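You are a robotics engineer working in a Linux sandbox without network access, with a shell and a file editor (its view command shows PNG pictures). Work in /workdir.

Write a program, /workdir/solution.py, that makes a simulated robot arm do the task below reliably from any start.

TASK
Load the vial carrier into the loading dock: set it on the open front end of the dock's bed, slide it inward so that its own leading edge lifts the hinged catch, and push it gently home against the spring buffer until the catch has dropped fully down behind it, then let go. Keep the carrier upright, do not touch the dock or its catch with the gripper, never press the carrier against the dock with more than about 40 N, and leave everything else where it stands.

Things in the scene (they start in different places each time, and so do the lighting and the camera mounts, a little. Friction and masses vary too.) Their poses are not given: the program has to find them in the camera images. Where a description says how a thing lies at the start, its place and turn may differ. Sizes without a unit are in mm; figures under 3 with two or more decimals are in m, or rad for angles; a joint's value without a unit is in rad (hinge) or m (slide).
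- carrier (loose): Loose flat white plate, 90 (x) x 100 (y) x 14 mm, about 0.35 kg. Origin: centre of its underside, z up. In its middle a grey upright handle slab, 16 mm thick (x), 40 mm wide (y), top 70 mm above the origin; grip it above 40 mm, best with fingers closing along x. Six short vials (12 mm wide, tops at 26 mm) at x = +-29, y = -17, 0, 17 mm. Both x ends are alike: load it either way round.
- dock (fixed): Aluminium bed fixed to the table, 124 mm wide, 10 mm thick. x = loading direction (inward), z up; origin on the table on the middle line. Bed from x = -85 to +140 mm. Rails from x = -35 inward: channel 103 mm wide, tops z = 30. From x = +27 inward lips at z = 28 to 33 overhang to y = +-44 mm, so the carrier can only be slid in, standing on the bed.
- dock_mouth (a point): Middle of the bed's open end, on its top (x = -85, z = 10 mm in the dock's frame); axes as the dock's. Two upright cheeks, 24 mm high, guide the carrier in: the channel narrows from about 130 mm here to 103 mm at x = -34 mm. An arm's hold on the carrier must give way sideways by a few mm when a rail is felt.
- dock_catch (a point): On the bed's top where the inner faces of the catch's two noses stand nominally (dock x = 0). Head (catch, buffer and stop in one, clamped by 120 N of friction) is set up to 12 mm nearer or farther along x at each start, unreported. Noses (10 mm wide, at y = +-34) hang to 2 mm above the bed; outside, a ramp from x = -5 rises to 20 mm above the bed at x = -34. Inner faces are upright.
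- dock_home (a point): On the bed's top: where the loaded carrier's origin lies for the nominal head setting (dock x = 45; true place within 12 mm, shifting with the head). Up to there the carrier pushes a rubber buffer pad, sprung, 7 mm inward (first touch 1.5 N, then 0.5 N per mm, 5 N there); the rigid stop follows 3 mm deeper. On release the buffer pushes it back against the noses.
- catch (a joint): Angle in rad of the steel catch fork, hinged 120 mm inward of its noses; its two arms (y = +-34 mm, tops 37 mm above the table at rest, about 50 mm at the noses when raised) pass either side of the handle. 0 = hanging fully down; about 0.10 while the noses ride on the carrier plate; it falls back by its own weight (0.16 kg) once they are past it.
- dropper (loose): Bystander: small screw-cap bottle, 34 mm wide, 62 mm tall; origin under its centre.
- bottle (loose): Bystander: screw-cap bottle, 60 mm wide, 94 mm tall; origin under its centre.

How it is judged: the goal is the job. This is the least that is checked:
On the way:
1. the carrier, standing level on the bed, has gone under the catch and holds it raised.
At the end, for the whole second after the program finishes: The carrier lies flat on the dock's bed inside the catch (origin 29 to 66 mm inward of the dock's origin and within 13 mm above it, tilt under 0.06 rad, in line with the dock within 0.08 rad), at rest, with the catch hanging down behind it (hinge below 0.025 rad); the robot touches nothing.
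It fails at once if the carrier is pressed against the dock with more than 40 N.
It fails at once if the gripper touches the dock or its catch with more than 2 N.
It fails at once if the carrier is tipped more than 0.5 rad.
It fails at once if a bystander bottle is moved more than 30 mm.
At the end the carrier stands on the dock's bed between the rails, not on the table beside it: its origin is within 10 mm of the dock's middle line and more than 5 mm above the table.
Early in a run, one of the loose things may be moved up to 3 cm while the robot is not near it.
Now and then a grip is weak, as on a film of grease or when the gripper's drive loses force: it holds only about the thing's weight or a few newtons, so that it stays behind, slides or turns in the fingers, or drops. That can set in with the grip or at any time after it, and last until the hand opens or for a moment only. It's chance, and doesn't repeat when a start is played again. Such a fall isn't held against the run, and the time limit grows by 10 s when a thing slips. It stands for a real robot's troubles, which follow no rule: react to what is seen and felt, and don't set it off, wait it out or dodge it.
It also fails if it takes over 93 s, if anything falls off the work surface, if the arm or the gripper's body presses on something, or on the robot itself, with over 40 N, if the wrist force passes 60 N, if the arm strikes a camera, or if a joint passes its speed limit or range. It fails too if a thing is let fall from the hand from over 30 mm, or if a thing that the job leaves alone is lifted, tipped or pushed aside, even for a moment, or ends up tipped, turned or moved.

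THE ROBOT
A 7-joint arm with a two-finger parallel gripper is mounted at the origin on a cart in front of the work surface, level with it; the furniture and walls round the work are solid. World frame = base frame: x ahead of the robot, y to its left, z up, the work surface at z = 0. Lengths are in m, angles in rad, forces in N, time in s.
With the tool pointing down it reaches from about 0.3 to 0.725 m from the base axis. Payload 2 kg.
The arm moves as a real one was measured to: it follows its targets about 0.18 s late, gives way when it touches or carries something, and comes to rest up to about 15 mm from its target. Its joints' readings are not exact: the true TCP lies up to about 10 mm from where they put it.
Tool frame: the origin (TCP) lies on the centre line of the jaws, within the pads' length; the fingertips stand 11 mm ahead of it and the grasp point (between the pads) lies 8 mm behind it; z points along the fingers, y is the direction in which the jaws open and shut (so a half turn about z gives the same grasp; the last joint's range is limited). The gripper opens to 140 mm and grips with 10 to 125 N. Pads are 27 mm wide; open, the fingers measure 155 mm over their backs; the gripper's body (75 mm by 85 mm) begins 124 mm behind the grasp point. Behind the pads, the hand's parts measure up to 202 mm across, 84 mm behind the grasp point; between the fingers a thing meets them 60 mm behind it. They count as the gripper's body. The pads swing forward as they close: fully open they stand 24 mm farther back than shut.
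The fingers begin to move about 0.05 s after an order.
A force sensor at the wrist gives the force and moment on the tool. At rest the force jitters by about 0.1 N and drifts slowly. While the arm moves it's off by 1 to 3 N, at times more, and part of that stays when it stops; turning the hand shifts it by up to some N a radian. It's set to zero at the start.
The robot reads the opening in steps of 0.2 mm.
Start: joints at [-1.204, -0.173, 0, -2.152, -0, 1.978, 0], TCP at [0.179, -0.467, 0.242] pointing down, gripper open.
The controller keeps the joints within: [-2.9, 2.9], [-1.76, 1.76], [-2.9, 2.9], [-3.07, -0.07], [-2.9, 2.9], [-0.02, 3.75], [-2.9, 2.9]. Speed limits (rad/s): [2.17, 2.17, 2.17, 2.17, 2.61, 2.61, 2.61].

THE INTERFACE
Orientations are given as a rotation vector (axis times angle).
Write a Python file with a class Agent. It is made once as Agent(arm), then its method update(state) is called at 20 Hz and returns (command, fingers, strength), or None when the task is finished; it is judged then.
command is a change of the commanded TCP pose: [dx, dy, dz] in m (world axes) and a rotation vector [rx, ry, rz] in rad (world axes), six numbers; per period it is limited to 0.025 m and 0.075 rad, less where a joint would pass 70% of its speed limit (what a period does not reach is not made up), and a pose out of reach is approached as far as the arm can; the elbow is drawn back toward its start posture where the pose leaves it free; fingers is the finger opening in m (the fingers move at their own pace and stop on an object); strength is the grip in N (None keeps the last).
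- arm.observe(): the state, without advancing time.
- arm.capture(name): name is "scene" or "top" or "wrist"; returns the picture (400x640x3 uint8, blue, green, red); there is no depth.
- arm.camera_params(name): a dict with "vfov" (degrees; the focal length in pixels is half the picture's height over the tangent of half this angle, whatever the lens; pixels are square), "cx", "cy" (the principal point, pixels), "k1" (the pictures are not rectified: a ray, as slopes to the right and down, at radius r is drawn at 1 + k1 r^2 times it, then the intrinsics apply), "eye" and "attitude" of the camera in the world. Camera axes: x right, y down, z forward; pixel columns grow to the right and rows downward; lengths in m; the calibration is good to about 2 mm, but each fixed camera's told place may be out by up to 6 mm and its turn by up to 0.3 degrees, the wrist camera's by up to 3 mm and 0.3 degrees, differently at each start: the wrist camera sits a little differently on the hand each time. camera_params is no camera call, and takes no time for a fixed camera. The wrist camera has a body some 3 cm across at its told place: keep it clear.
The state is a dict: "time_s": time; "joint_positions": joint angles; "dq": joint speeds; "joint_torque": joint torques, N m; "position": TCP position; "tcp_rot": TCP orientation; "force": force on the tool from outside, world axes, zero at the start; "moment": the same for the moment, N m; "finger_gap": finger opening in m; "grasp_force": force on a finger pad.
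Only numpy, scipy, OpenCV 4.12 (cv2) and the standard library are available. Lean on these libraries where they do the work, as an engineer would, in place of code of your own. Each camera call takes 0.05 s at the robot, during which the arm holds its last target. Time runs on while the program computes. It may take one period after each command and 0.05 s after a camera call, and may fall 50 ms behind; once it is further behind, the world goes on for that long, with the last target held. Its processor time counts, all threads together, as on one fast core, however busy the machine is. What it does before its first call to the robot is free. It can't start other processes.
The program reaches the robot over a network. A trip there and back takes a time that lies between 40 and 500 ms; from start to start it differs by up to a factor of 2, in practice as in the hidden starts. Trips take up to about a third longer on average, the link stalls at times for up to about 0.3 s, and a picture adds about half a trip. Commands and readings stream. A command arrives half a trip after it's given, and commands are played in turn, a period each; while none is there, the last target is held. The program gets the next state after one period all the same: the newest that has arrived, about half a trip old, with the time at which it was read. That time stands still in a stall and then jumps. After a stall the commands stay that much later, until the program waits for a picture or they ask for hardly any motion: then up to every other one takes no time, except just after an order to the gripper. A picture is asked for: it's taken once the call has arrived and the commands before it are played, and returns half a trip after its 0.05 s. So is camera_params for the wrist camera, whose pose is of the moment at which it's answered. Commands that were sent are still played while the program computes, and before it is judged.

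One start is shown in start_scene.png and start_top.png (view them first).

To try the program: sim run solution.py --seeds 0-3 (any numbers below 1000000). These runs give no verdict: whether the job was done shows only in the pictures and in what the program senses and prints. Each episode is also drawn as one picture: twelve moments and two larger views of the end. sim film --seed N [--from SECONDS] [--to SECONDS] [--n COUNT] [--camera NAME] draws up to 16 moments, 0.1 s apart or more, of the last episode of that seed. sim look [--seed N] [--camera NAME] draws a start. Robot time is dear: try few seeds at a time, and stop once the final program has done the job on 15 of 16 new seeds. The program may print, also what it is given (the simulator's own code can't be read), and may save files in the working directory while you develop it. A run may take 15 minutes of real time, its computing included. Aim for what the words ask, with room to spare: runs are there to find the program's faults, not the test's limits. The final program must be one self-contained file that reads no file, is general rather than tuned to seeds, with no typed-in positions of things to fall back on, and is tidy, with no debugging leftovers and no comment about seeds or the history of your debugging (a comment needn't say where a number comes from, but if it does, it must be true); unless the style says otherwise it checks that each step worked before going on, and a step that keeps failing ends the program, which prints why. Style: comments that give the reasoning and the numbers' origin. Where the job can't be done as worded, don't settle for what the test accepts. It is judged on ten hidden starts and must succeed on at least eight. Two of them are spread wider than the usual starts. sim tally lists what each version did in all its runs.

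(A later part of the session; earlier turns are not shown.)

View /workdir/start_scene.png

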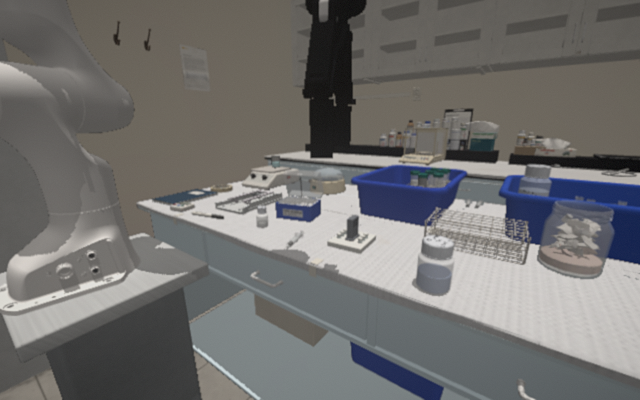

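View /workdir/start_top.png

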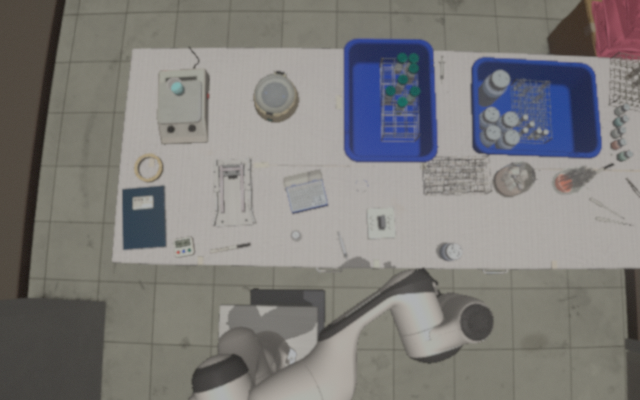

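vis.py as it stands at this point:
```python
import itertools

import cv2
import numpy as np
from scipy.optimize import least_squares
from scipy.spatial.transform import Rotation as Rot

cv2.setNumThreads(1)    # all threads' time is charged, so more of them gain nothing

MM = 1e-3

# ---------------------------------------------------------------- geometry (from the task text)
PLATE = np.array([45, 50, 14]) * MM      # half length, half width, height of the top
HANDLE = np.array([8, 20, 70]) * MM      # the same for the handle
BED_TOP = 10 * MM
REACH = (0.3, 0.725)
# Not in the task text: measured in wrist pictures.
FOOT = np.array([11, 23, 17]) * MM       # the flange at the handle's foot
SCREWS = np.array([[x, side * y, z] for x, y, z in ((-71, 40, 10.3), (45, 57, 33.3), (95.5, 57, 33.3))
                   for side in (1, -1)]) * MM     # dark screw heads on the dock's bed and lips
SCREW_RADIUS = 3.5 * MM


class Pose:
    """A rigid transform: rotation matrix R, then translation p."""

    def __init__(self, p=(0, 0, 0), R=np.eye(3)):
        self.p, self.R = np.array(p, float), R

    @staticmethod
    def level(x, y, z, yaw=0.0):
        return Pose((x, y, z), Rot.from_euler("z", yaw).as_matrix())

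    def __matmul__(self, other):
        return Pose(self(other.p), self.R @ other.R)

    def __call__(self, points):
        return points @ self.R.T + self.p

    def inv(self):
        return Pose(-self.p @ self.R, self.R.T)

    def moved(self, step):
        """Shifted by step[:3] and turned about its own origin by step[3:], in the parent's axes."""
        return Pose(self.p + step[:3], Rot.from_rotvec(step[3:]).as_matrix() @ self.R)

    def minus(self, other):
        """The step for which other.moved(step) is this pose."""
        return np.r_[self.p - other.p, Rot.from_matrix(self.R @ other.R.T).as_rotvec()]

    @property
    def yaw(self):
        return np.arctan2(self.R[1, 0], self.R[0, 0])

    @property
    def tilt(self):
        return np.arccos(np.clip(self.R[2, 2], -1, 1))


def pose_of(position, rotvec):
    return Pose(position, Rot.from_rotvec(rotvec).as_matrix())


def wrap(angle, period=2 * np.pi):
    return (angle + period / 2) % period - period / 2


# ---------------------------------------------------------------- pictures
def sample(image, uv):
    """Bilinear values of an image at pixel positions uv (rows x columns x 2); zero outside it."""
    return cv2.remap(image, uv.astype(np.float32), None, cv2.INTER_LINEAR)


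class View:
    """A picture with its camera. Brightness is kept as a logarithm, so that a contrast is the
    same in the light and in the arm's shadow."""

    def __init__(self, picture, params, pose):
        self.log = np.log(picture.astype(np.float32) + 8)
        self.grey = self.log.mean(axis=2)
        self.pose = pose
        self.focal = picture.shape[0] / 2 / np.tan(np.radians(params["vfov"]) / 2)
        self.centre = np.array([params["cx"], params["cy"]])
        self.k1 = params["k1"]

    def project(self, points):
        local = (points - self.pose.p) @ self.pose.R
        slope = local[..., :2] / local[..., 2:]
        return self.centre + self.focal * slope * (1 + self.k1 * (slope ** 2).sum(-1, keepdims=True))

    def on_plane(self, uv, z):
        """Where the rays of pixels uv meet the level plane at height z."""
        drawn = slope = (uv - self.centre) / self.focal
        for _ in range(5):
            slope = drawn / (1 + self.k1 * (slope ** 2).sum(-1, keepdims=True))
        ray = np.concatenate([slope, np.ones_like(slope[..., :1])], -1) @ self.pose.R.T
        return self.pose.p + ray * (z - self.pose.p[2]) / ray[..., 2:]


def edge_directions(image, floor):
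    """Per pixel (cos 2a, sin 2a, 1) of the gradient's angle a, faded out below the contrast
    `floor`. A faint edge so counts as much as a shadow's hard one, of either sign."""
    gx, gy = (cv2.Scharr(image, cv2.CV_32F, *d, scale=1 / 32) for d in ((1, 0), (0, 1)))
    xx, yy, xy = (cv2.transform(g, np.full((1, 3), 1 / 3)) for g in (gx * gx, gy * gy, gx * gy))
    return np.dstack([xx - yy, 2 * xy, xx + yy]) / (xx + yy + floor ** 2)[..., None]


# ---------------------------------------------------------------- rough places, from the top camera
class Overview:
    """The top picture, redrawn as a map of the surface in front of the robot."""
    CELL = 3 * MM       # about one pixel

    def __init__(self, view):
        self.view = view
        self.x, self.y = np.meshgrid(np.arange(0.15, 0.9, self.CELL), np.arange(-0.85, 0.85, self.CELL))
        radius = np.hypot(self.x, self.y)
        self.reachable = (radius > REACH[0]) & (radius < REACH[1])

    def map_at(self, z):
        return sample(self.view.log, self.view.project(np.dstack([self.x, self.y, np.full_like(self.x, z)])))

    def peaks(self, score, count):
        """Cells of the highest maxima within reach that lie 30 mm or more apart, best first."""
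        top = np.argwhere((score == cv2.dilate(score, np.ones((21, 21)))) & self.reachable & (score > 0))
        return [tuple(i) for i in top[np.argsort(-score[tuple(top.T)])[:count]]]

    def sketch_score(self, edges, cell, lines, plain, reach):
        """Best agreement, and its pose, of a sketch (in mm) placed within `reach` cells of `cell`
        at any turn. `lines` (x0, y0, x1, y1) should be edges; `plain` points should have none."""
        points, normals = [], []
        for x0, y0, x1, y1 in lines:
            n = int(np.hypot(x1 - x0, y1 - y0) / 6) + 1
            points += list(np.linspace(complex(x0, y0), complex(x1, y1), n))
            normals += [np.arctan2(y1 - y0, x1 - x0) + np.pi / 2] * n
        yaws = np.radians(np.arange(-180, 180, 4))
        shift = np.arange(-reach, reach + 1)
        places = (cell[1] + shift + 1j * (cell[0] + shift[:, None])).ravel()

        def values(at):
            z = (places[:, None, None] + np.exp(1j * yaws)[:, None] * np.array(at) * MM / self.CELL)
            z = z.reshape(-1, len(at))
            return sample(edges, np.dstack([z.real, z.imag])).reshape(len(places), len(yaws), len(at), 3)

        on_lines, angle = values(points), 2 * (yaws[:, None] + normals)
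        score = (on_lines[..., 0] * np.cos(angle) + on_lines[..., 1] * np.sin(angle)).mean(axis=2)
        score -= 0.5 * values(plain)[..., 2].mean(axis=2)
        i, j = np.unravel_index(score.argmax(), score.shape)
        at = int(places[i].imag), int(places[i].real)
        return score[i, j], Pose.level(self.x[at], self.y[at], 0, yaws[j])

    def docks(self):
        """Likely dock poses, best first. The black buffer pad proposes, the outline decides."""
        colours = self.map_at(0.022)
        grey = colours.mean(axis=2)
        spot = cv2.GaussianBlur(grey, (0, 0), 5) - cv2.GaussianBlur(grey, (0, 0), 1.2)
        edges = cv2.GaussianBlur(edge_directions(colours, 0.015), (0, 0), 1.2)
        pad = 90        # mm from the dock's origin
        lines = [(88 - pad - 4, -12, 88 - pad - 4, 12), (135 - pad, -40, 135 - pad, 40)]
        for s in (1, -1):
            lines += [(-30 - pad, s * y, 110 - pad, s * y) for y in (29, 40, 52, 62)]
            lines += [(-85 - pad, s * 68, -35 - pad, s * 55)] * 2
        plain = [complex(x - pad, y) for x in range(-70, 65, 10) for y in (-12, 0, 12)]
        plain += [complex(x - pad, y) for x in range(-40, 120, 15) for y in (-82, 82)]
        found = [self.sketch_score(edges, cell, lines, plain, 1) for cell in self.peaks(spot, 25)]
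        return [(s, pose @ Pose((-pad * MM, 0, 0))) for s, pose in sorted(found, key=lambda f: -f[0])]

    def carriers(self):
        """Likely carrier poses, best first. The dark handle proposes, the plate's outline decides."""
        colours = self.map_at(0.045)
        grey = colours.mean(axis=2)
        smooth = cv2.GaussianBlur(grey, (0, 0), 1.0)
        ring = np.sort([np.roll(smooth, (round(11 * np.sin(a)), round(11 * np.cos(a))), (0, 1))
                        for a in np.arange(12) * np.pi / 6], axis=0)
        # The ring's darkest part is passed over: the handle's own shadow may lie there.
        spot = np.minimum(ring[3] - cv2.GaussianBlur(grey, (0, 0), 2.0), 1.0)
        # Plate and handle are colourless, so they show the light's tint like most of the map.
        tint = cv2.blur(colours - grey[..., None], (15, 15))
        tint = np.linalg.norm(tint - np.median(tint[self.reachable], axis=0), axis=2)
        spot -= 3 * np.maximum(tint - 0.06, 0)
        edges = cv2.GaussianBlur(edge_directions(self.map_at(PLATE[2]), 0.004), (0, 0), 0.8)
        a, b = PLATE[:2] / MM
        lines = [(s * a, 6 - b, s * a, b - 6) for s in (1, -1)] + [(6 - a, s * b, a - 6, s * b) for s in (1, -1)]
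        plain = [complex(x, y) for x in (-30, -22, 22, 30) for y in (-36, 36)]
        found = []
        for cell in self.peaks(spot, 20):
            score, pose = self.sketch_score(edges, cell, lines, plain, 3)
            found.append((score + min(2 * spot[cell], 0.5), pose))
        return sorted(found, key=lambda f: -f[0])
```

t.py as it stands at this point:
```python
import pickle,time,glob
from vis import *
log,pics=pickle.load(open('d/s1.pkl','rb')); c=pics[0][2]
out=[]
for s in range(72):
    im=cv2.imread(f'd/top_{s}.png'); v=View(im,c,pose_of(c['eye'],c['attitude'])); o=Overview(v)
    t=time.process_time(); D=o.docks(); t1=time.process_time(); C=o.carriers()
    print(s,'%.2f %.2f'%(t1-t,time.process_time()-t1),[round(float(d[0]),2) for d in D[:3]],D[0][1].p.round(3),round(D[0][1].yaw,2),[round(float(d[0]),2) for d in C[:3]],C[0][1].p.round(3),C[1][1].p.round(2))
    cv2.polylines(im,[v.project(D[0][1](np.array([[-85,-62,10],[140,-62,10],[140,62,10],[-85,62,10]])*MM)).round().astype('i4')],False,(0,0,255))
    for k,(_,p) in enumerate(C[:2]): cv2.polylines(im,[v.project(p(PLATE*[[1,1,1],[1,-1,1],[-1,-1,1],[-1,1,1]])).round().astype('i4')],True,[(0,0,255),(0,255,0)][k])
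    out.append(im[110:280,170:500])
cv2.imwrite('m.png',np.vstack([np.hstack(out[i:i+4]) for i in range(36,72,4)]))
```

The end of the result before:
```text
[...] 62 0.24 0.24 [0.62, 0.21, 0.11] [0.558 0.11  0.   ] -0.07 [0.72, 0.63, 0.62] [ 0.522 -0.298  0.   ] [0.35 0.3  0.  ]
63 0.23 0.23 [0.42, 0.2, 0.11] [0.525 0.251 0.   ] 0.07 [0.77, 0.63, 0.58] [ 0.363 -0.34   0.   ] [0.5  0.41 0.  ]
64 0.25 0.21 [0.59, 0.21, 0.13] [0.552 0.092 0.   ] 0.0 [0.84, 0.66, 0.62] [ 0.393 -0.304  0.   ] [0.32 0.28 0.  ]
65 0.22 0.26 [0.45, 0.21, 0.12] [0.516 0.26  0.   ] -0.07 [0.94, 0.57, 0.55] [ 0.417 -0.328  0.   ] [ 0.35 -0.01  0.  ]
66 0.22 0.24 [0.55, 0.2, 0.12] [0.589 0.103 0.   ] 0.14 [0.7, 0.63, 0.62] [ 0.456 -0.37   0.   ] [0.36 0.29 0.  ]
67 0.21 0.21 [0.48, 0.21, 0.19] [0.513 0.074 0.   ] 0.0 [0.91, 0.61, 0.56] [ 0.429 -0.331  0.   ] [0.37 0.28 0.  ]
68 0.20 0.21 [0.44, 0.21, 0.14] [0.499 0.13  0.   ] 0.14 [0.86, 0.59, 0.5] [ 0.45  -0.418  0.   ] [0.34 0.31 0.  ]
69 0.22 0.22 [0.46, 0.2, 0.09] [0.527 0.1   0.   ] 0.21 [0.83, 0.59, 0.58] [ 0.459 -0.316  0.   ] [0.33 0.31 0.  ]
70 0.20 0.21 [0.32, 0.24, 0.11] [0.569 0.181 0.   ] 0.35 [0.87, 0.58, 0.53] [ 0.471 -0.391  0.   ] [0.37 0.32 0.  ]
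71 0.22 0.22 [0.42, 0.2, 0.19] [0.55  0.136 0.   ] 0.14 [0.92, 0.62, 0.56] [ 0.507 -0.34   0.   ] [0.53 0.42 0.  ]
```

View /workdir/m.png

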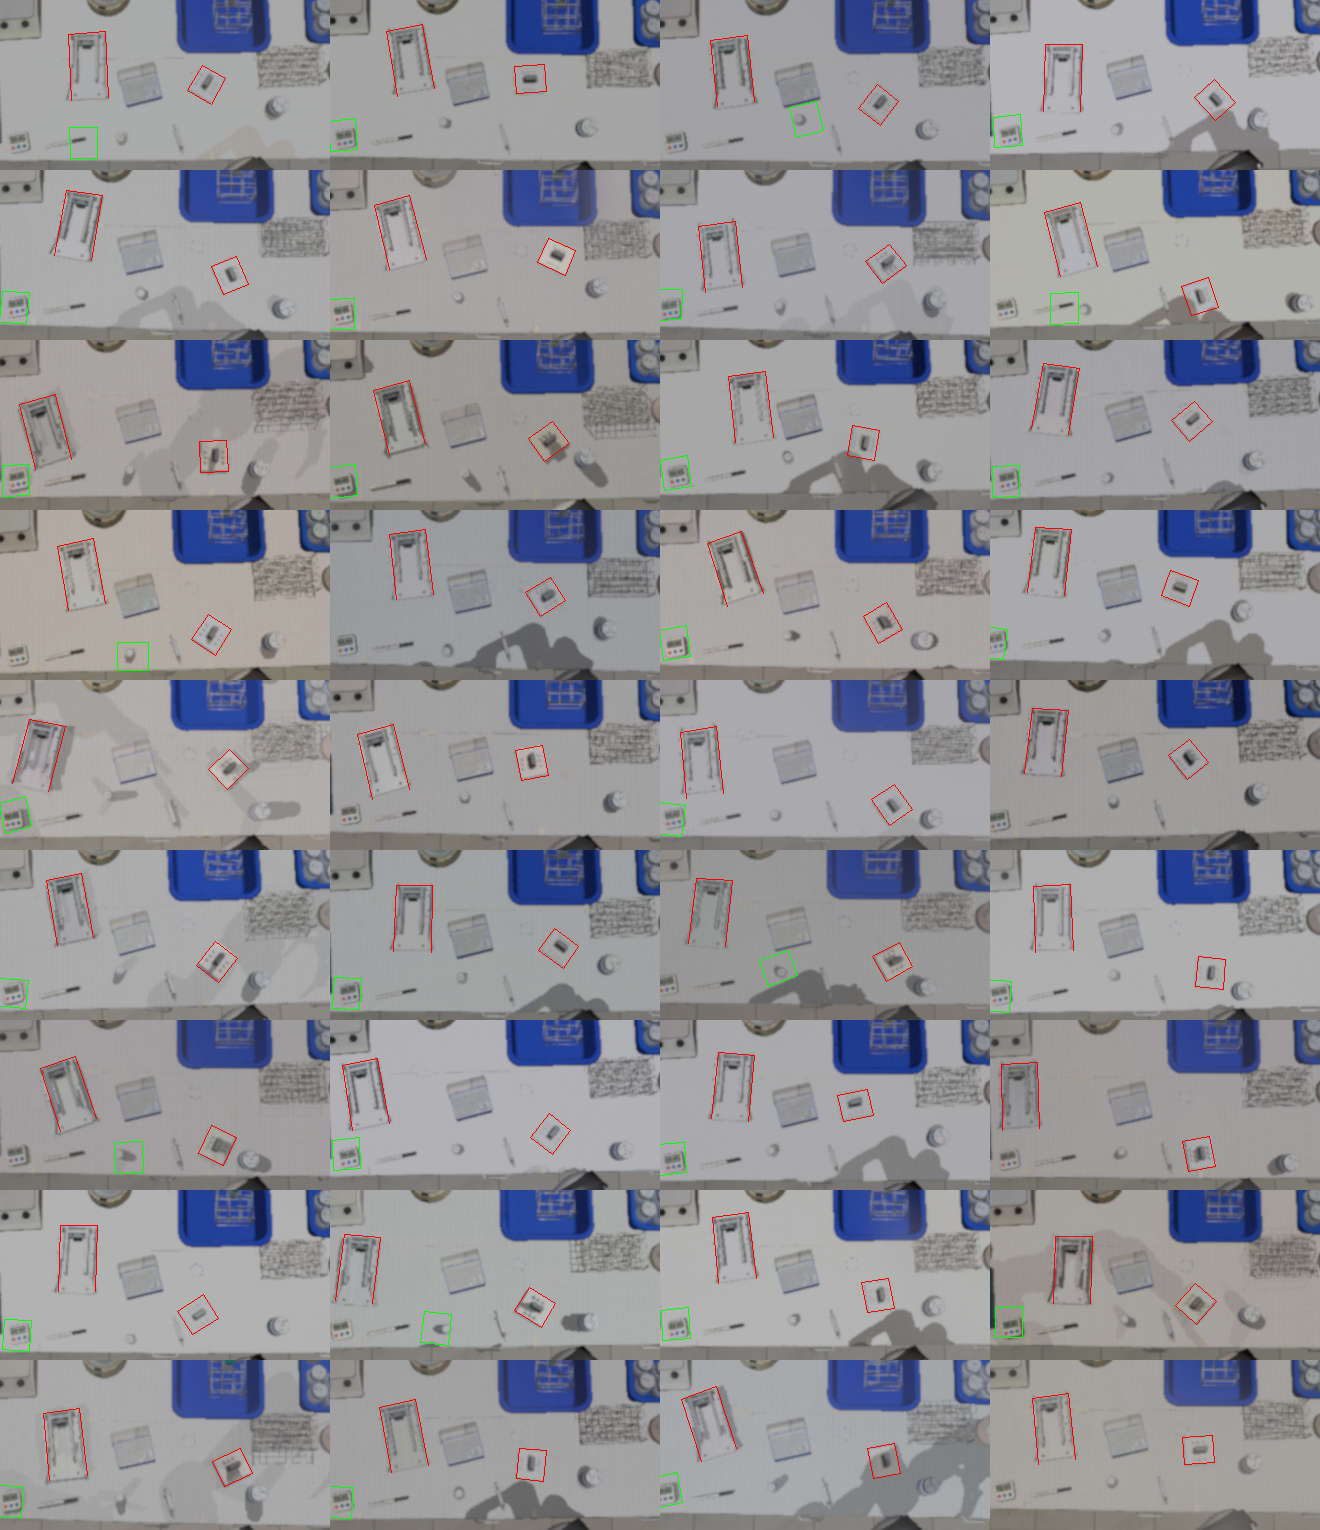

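```bash
cd /workdir; python3 - <<'E'
s=open('vis.py').read()
s=s.replace("""        plain = [complex(x, y) for x in (-30""","""        lines += [(s * 10, -15, s * 10, 15) for s in (1, -1)] * 2 + [(-5, s * 22, 5, s * 22) for s in (1, -1)] * 2
        plain = [complex(x, y) for x in (-30""").replace("self.map_at(PLATE[2]), 0.004","self.map_at(0.022), 0.004")
s+='''

# ---------------------------------------------------------------- exact poses, from the wrist camera
def dark_dots(view, radius):
    """Centres (pixels) of dark round spots of about this radius that are lighter all round."""
    grey = cv2.GaussianBlur(view.grey, (0, 0), 0.7)
    r = radius * 1.25 + 1.5
    ring = np.sort([np.roll(grey, (round(r * np.sin(a)), round(r * np.cos(a))), (0, 1))
                    for a in np.arange(12) * np.pi / 6], axis=0)
    core = cv2.dilate(grey, cv2.getStructuringElement(cv2.MORPH_ELLIPSE, (3, 3)))
    score = cv2.GaussianBlur(ring[0] - core, (0, 0), 0.8)
    n = int(r) + 1
    dv, du = np.mgrid[-n:n + 1, -n:n + 1]
    dots = []
    for v, u in np.argwhere((score > 0.08) & (score == cv2.dilate(score, np.ones((9, 9))))):
        patch = grey[max(v - n, 0):v + n + 1, max(u - n, 0):u + n + 1]
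        if patch.shape == du.shape:
            weight = np.clip((ring[0, v, u] - patch) / (ring[0, v, u] - grey[v, u] + 1e-3), 0.3, 0.8) - 0.3
            weight = weight * (np.hypot(du, dv) <= r) + 1e-9
            dots.append((u + np.average(du, weights=weight), v + np.average(dv, weights=weight)))
    return np.array(dots).reshape(-1, 2)


def fit_dock(view, guess):
    """The dock's pose from its screws, or None unless four or more agree, one at the mouth."""
    distance = np.linalg.norm(guess.p - view.pose.p)
    dots = dark_dots(view, SCREW_RADIUS * view.focal / distance)
    spots = [view.on_plane(dots, guess.p[2] + screw[2])[:, :2] @ [1, 1j] for screw in SCREWS]
    near = [np.flatnonzero(abs(s - e) < 40 * MM) for s, e in zip(spots, guess(SCREWS)[:, :2] @ [1, 1j])]
    model = SCREWS[:, :2] @ [1, 1j]
    best = (0, 0.0, None)
    # Every pairing of a mouth screw and a lip screw with two dots proposes a pose.
    for a, b in itertools.product((0, 1), (2, 3, 4, 5)):
        for i, j in itertools.product(near[a], near[b]):
            turn = (spots[b][j] - spots[a][i]) / (model[b] - model[a])
            if abs(abs(turn) - 1) < 0.06 and abs(wrap(np.angle(turn) - guess.yaw)) < 0.25:
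                misses = np.array([abs(s - spots[a][i] - turn * (m - model[a])) for s, m in zip(spots, model)])
                hit = misses.min(axis=1) < 3 * MM
                if (hit.sum(), -misses.min(axis=1)[hit].sum()) > best[:2]:
                    best = hit.sum(), -misses.min(axis=1)[hit].sum(), (hit, misses.argmin(axis=1)[hit])
    if best[0] < 4:
        return None
    hit, matches = best[2]
    fit = least_squares(lambda q: (view.project(Pose.level(*q)(SCREWS[hit])) - dots[matches]).ravel(),
                        [*guess.p, guess.yaw], x_scale=[MM, MM, MM, 0.01], loss="soft_l1", f_scale=0.5)
    DBG['dock']=(hit,fit.fun,dots)
    return Pose.level(*fit.x) if np.sqrt(np.mean(fit.fun ** 2)) < 1.2 else None

DBG={}
def carrier_edges(eye):
    """Points on the carrier's edges that can be seen from `eye`, their directions, and whether
    they belong to the handle. All in the carrier's frame."""
    lines = []
    for (a, b, top), bottom, trim in ((PLATE, 0, 3 * MM), (FOOT, PLATE[2], 3 * MM), (HANDLE, FOOT[2], 3 * MM)):
        is_handle = top > PLATE[2]
        for s in (1, -1):
            for ends, facing in (([(s * a, trim - b), (s * a, b - trim)], s * eye[0] > a),
                                 ([(trim - a, s * b), (a - trim, s * b)], s * eye[1] > b)):
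                heights = [top] if not facing else {PLATE[2]: [top, bottom], FOOT[2]: [bottom], HANDLE[2]: [top]}[top]
                lines += [([(*end, z) for end in ends], is_handle) for z in heights]
    for sx, sy in itertools.product((1, -1), repeat=2):
        if (sx * eye[0] > HANDLE[0]) != (sy * eye[1] > HANDLE[1]):      # upright edge on the outline
            corner = sx * (HANDLE[0] - 0.6 * MM), sy * (HANDLE[1] - 0.6 * MM)   # its corners are rounded
            lines.append(([(*corner, 0.025), (*corner, HANDLE[2] - 5 * MM)], True))
    points, along, handle = [], [], []
    for (start, end), is_handle in lines:
        span = np.subtract(end, start)
        seen = np.linalg.norm(np.cross(span, eye - start)) / np.linalg.norm(eye - start)
        n = int(seen / ((2 if is_handle else 4) * MM)) + 1
        points += list(np.linspace(start, end, n))
        along += [span / np.linalg.norm(span)] * n
        handle += [is_handle] * n
    points, along, handle = np.array(points), np.array(along), np.array(handle)
    # Drop what lies behind the handle.
    rays = points[:, None] + (eye - points)[:, None] * np.linspace(0, 0.3, 40)[:, None]
    hidden = (abs(rays) < HANDLE - [1 * MM, 1 * MM, 0.5 * MM]).all(axis=2).any(axis=1)
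    return points[~hidden], along[~hidden], handle[~hidden]


class CarrierFinder:
    """Lays the carrier's edges over a wrist picture."""

    def __init__(self, view):
        self.view = view
        self.edges = edge_directions(cv2.GaussianBlur(view.log, (0, 0), 0.7), 0.008)

    def outline(self, pose):
        """The edge points, their pixels, their normals in the picture and the handle flags."""
        points, along, handle = carrier_edges(pose.inv()(self.view.pose.p))
        uv = self.view.project(pose(points))
        tangent = self.view.project(pose(points + along * MM)) - uv
        normal = tangent[:, ::-1] * [1, -1] / np.linalg.norm(tangent, axis=1, keepdims=True)
        return points, uv, normal, handle

    @staticmethod
    def agreement(edges, uv, normal):
        """How well the picture's edges at uv (places x points x 2) run square to the normals."""
        found = sample(edges, uv)
        return found[..., 0] * (normal[:, 0] ** 2 - normal[:, 1] ** 2) + found[..., 1] * 2 * normal.prod(axis=1)

    def darkness(self, pose, shifts):
        """How much darker the handle is than the plate's corners, for each shift of the pose."""
        inner = [(x, y, z) for x in (-4, 4) for y in (-14, 0, 14) for z in (30, 60)]
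        outer = [(x, y, 14) for x in (-36, -20, 20, 36) for y in (-38, 38)]
        grey = sample(self.view.grey, self.view.project(pose(np.array(inner + outer) * MM) + shifts[:, None]))
        return np.median(grey[:, len(inner):], axis=1) - grey[:, :len(inner)].mean(axis=1)

    def search(self, centre, radius):
        """The best few upright poses at the height of `centre` and within `radius` of it."""
        edges = cv2.GaussianBlur(self.edges, (0, 0), 1.5)
        steps = np.arange(-radius, radius + MM, 2 * MM)
        shifts = np.array([(x, y, 0) for x in steps for y in steps])
        shifts = shifts[np.argsort(-self.darkness(Pose(centre), shifts))[:1500]]
        found = []
        for yaw in np.radians(np.arange(0, 180, 4)):
            pose = Pose.level(*centre + shifts[0], yaw)
            points, uv, normal, handle = self.outline(pose)
            slopes = np.array([(self.view.project(pose(points) + d * MM) - uv) / MM for d in np.eye(3)[:2]], np.float32)
            offsets = (shifts - shifts[0]).astype(np.float32)
            moved = uv.astype(np.float32) + offsets[:, 0, None, None] * slopes[0] + offsets[:, 1, None, None] * slopes[1]
            score = self.agreement(edges, moved, normal).mean(axis=1)
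            found.append((score.max(), pose.moved(np.r_[offsets[score.argmax()], 0, 0, 0])))
        return [pose for _, pose in sorted(found, key=lambda f: -f[0])[:4]]

    def refine(self, guess, spread):
        """Pull the edges on to the picture's. `spread` is how far the guess may be out along and
        about its own axes. Returns the pose and its quality: the share of edge points that found
        an edge, or zero if the handle is not dark."""
        step = np.zeros(6)

        def pose_at(q):
            return guess @ Pose().moved(q)

        grey = cv2.GaussianBlur(self.view.log, (0, 0), 0.6)
        for window in (5, 4, 2.5, 1.5, 1.5):
            points, uv, normal, handle = self.outline(pose_at(step))
            offsets = np.arange(-window, window + 0.01, 0.25)
            probes = uv + offsets[:, None, None] * normal
            slope = np.linalg.norm(sample(grey, probes + 0.6 * normal) - sample(grey, probes - 0.6 * normal), axis=2)
            aligned = np.maximum(self.agreement(self.edges, probes, normal), 0)
            strength = np.sqrt(slope) * aligned * np.exp(-0.5 * (offsets[:, None] / window) ** 2)
            pick = strength.argmax(axis=0)
            weight = aligned[pick, np.arange(len(pick))] ** 2 * (abs(offsets[pick]) < window)
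            target = uv + offsets[pick, None] * normal

            def residuals(q):
                miss = ((self.view.project(pose_at(q)(points)) - target) * normal).sum(axis=1)
                scale = window / 3
                return np.r_[weight * miss / (1 + (miss / scale) ** 2) ** 0.25, 2 * q / spread]

            step = least_squares(residuals, step, x_scale=[MM] * 3 + [0.02] * 3, max_nfev=8).x
        pose = pose_at(step)
        _, uv, normal, handle = self.outline(pose)
        on_edge = self.agreement(self.edges, uv[None], normal)[0]
        dark = self.darkness(pose, np.zeros((1, 3)))[0]
        DBG['car']=(on_edge[handle].mean(),on_edge[~handle].mean(),dark)
        return pose, on_edge.mean() if dark > 0.15 else 0.0

    def locate(self, centre, radius, spread):
        return max((self.refine(pose, spread) for pose in self.search(centre, radius)), key=lambda f: f[1])
'''
open('vis.py','w').write(s)
E
OMP_NUM_THREADS=1 python3 t.py | awk '{print $1,$(NF-14),$(NF-13),$(NF-12),$(NF-11),$(NF-10),$(NF-9),$(NF-8),$(NF-7)}' | cut -c1-70 | paste - - 
cat > t2.py <<'E'
import pickle,time
from vis import *
np.set_printoptions(precision=4,suppress=True,linewidth=170)
log,pics=pickle.load(open('d/s1.pkl','rb'))
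V=[View(im,c,pose_of(c['eye'],c['attitude'])) for n,im,c,st in pics[2:]]
for v in V[3:]:
    t=time.process_time(); d=fit_dock(v,Pose.level(.54,.1,0,-.15)); print(d and (d.p,d.yaw),DBG['dock'][:2],len(DBG['dock'][2]),time.process_time()-t)
def draw(im,f,p,k=5,h=60):
    _,uv,n,hd=f.outline(p); c=uv.mean(0).round().astype(int)-h
    o=cv2.warpAffine(im,np.array([[k,0,-c[0]*k],[0,k,-c[1]*k]],float),(2*h*k,2*h*k),flags=cv2.INTER_CUBIC)
    for q in ((uv-c)*k).round().astype(int): cv2.circle(o,tuple(q.tolist()),1,(0,0,255),-1)
    return o
out=[]
S=np.array([.01,.01,.004,.01,.01,.1])
for v,pic in zip(V[:3],pics[2:]):
    t=time.process_time(); f=CarrierFinder(v); p,q=f.locate(np.array([.48,-.41,0]),.05,S); print(p.p,p.yaw,p.tilt,q,DBG['car'],time.process_time()-t); out.append(draw(pic[1],f,p))
c=pics[2][2]
for s in range(1,13):
    im=cv2.imread(f'd/wr_{s}.png'); top=Overview(View(cv2.imread(f'd/top_{s}.png'),pics[0][2],pose_of(pics[0][2]['eye'],pics[0][2]['attitude'])))
    f=CarrierFinder(View(im,c,V[0].pose)); p,q=f.locate(top.carriers()[0][1].p,.05,S); print(s,p.p,p.yaw,p.tilt,q,DBG['car']); out.append(draw(im,f,p,3,60))
cv2.imwrite('m.png',np.vstack([np.hstack(out[:3]),np.hstack(out[3:8]),np.hstack(out[8:13])]))
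E
OMP_NUM_THREADS=1 python3 t2.py
```

View /workdir/m.png

```text
0 0. ] -0.21 [1.01, 0.69, 0.6] [ 0.486	1 0. ] 0.35 [1.09, 0.62, 0.59] [ 0.486
2 0. ] -0.07 [0.94, 0.63, 0.58] [ 0.432	3 0. ] 0.14 [1.16, 0.64, 0.55] [ 0.444
4 0. ] -0.07 [0.75, 0.7, 0.64] [ 0.498	5 0. ] 0.0 [0.89, 0.7, 0.67] [ 0.408
6 0. ] 0.0 [0.73, 0.68, 0.62] [ 0.498	7 0. ] -0.07 [0.9, 0.67, 0.61] [ 0.54
8 0. ] 0.28 [0.8, 0.67, 0.6] [ 0.45	9 ] 0.21 [0.71, 0.71, 0.68] [ 0.348 -0.055
10 0. ] -0.07 [1.03, 0.65, 0.55] [ 0.423	11 0. ] -0.14 [0.91, 0.65, 0.58] [ 0.516
12 0. ] -0.14 [0.88, 0.62, 0.6] [ 0.435	13 0. ] 0.0 [1.14, 0.64, 0.57] [ 0.507
14 0. ] 0.28 [1.14, 0.61, 0.58] [ 0.492	15 0. ] -0.14 [0.77, 0.71, 0.65] [ 0.522
16 0. ] 0.0 [1.03, 0.67, 0.65] [ 0.432	17 0. ] 0.0 [1.1, 0.6, 0.53] [ 0.507
18 0. ] -0.14 [1.04, 0.65, 0.56] [ 0.408	19 0. ] -0.14 [1.02, 0.61, 0.56] [ 0.513
20 ] 0.07 [0.93, 0.57, 0.5] [ 0.465 -0.415	21 0. ] -0.14 [0.83, 0.64, 0.57] [ 0.501
22 0. ] 0.21 [0.95, 0.69, 0.66] [ 0.522	23 0. ] -0.14 [0.68, 0.53, 0.51] [ 0.531
24 0. ] 0.14 [0.85, 0.64, 0.62] [ 0.552	25 0. ] 0.0 [0.71, 0.57, 0.55] [ 0.507
26 0. ] 0.21 [0.97, 0.62, 0.59] [ 0.516	27 0. ] 0.0 [0.76, 0.62, 0.6] [ 0.558
28 0. ] -0.14 [0.97, 0.64, 0.57] [ 0.438	29 0. ] -0.07 [0.93, 0.62, 0.55] [ 0.501
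30 ] 0.07 [1.01, 0.68, 0.55] [ 0.507 -0.358	31 0. ] 0.07 [0.86, 0.67, 0.67] [ 0.48
32 0. ] 0.0 [0.93, 0.68, 0.66] [ 0.447	33 0. ] 0.0 [0.89, 0.66, 0.61] [ 0.432
34 0. ] 0.21 [0.84, 0.69, 0.6] [ 0.504	35 0. ] 0.35 [1.01, 0.7, 0.55] [ 0.42
36 0. ] 0.07 [0.78, 0.67, 0.59] [ 0.525	37 0. ] 0.21 [0.83, 0.66, 0.66] [ 0.543
38 0. ] 0.14 [0.83, 0.7, 0.67] [ 0.459	39 0. ] 0.0 [0.95, 0.68, 0.66] [ 0.471
40 0. ] -0.14 [1.05, 0.66, 0.53] [ 0.456	41 0. ] 0.28 [1.2, 0.63, 0.56] [ 0.519
42 0. ] 0.14 [0.79, 0.69, 0.62] [ 0.495	43 0. ] 0.28 [0.8, 0.65, 0.56] [ 0.387
44 0. ] 0.28 [0.79, 0.64, 0.63] [ 0.423	45 0. ] 0.28 [0.9, 0.64, 0.63] [ 0.468
46 0. ] 0.14 [0.8, 0.65, 0.63] [ 0.462	47 0. ] -0.14 [0.99, 0.65, 0.56] [ 0.537
48 0. ] 0.21 [1.0, 0.64, 0.57] [ 0.393	49 0. ] 0.14 [0.85, 0.59, 0.56] [ 0.519
50 0. ] 0.35 [0.82, 0.67, 0.52] [ 0.432	51 0. ] -0.07 [0.97, 0.7, 0.65] [ 0.543
52 ] -0.21 [0.92, 0.6, 0.59] [ 0.507 -0.406	53 0. ] 0.28 [1.0, 0.62, 0.55] [ 0.531
54 0. ] 0.14 [0.96, 0.66, 0.65] [ 0.39	55 ] -0.07 [0.99, 0.63, 0.6] [ 0.543 -0.307
56 0. ] 0.21 [0.78, 0.6, 0.56] [ 0.435	57 0. ] 0.0 [0.93, 0.65, 0.54] [ 0.48
58 0. ] -0.07 [0.92, 0.63, 0.56] [ 0.435	59 0. ] 0.07 [0.88, 0.69, 0.65] [ 0.399
60 0. ] 0.35 [0.89, 0.65, 0.57] [ 0.39	61 0. ] 0.21 [0.92, 0.7, 0.65] [ 0.429
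62 0. ] -0.07 [0.86, 0.69, 0.66] [ 0.528	63 0. ] 0.07 [0.89, 0.62, 0.55] [ 0.363
64 0. ] 0.0 [0.95, 0.69, 0.64] [ 0.393	65 ] -0.07 [0.96, 0.59, 0.56] [ 0.414 -0.328
66 0. ] 0.14 [0.85, 0.66, 0.59] [ 0.456	67 0. ] 0.0 [0.9, 0.63, 0.57] [ 0.429
68 0. ] 0.14 [0.85, 0.6, 0.51] [ 0.45	69 0. ] 0.21 [0.92, 0.61, 0.54] [ 0.459
70 0. ] 0.35 [0.92, 0.63, 0.56] [ 0.471	71 0. ] 0.14 [0.98, 0.62, 0.56] [ 0.504
(array([0.5483, 0.0869, 0.0019]), np.float64(-0.20365392632490387)) (array([ True,  True,  True,  True,  True,  True]), array([-0.3423,  0.3306, -0.0562, -0.1503,  0.3079,  0.1431, -0.0218, -0.0694,  0.2131,  0.0431, -0.1285, -0.3072])) 8 0.12836193399999996
(array([0.5476, 0.0892, 0.0028]), np.float64(-0.201248464847994)) (array([ True,  True,  True,  True,  True,  True]), array([-0.4797,  0.5042, -0.1408, -0.062 ,  0.4892,  0.2151, -0.0153, -0.2348,  0.4422,  0.0642, -0.2797, -0.5518])) 8 0.06194483299999998
(array([0.548 , 0.0898, 0.0032]), np.float64(-0.20060268906461529)) (array([ True,  True,  True,  True,  True, False]), array([-0.0937,  0.4768, -0.079 , -0.1117,  0.3921,  0.1087, -0.2837, -0.2423,  0.0768, -0.1384])) 6 0.06153345999999993
(array([0.5492, 0.0917, 0.0033]), np.float64(-0.1987355841765359)) (array([ True,  True,  True,  True,  True,  True]), array([-0.0216, -0.1918, -0.0948,  0.0198, -0.1763,  0.6045, -0.1474,  0.0415,  0.1476,  0.1217,  0.3723, -0.6216])) 8 0.056978450000000014
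(array([0.5469, 0.0938, 0.0022]), np.float64(-0.19685792339507385)) (array([ True,  True,  True,  True, False,  True]), array([ 0.6378,  0.0637,  0.023 ,  0.2078, -0.2167, -0.4658, -0.6094, -0.13  ,  0.237 ,  0.2351])) 8 0.042077193999999984
[ 0.481  -0.4325 -0.0026] 1.4671445425125074 0.004196313752999752 0.7855396980071462 (np.float64(0.9034939051586504), np.float64(0.5939262032411329), np.float32(0.89459467)) 0.7623574989999999
[ 0.4864 -0.4315 -0.0033] 1.4837124489448594 0.011168366127218183 0.8706650074559258 (np.float64(0.9161654554771015), np.float64(0.835718840803478), np.float32(0.67006063)) 0.80812539
[ 0.4881 -0.4481 -0.0017] 1.488374377413969 0.010995126890473689 0.8489310244840953 (np.float64(0.914105484104392), np.float64(0.7985010741986178), np.float32(0.6566906)) 0.7589771359999999
1 [ 0.448  -0.3922 -0.0022] 2.6699317983226147 0.0028416427544042185 0.8597018606818184 (np.float64(0.8830668138457647), np.float64(0.839598700058319), np.float32(0.7284961))
2 [ 0.3979 -0.4808 -0.0013] 1.0090517716451604 0.0014813060631376248 0.40406273602219167 (np.float64(0.1649213589210944), np.float64(0.5071385801149831), np.float32(2.14795))
3 [ 0.4162 -0.4    -0.0026] 2.7704170646668063 0.0024666391365257153 0.8357930294505201 (np.float64(0.9017284304366688), np.float64(0.7827230725592298), np.float32(1.04389))
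4 [ 0.4983 -0.4109 -0.004 ] 0.4684998496342218 0.0042355835309347565 0.7985073992753302 (np.float64(0.9209719714365012), np.float64(0.6890479144233104), np.float32(1.0124383))
5 [ 0.3879 -0.4015 -0.0006] 1.5198838993020891 0.003280771941674851 0.782638751527375 (np.float64(0.8688855102800399), np.float64(0.6656752986005218), np.float32(0.81300163))
6 [ 0.4782 -0.3288 -0.002 ] 1.3512772463260383 0.002450414888020263 0.7866612433044009 (np.float64(0.9215614027800784), np.float64(0.6743614960370337), np.float32(1.1984992))
7 [ 0.5084 -0.4117 -0.0024] -0.03165530984392662 0.005003180244160677 0.802998627493789 (np.float64(0.9453652621380861), np.float64(0.6293527587698354), np.float32(1.3036828))
8 [ 0.4309 -0.4126 -0.0021] 2.9485721316329365 0.0050664920083531234 0.8301470021070847 (np.float64(0.9268877840024391), np.float64(0.72798967218114), np.float32(1.090857))
9 [ 0.356 -0.105  0.   ] 0.06983137572093585 2.053983323587514e-07 0.0 (np.float64(0.0), np.float64(0.0018278805769327705), np.float32(0.0))
10 [ 0.3931 -0.3876 -0.0038] 0.6594625975543927 0.0016690233643854792 0.8402491082463873 (np.float64(0.9178770937060303), np.float64(0.7782041153211049), np.float32(0.98951054))
11 [ 0.5269 -0.4032 -0.0046] 2.871272273167726 0.0037384767886160667 0.8464498859267868 (np.float64(0.9259345964372985), np.float64(0.7535851577149361), np.float32(1.2080483))
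12 [ 0.4241 -0.4031 -0.0025] 2.3035315391211357 0.0034655092093872717 0.7672625942705422 (np.float64(0.887545710667804), np.float64(0.6659012840276404), np.float32(1.2616544))
```

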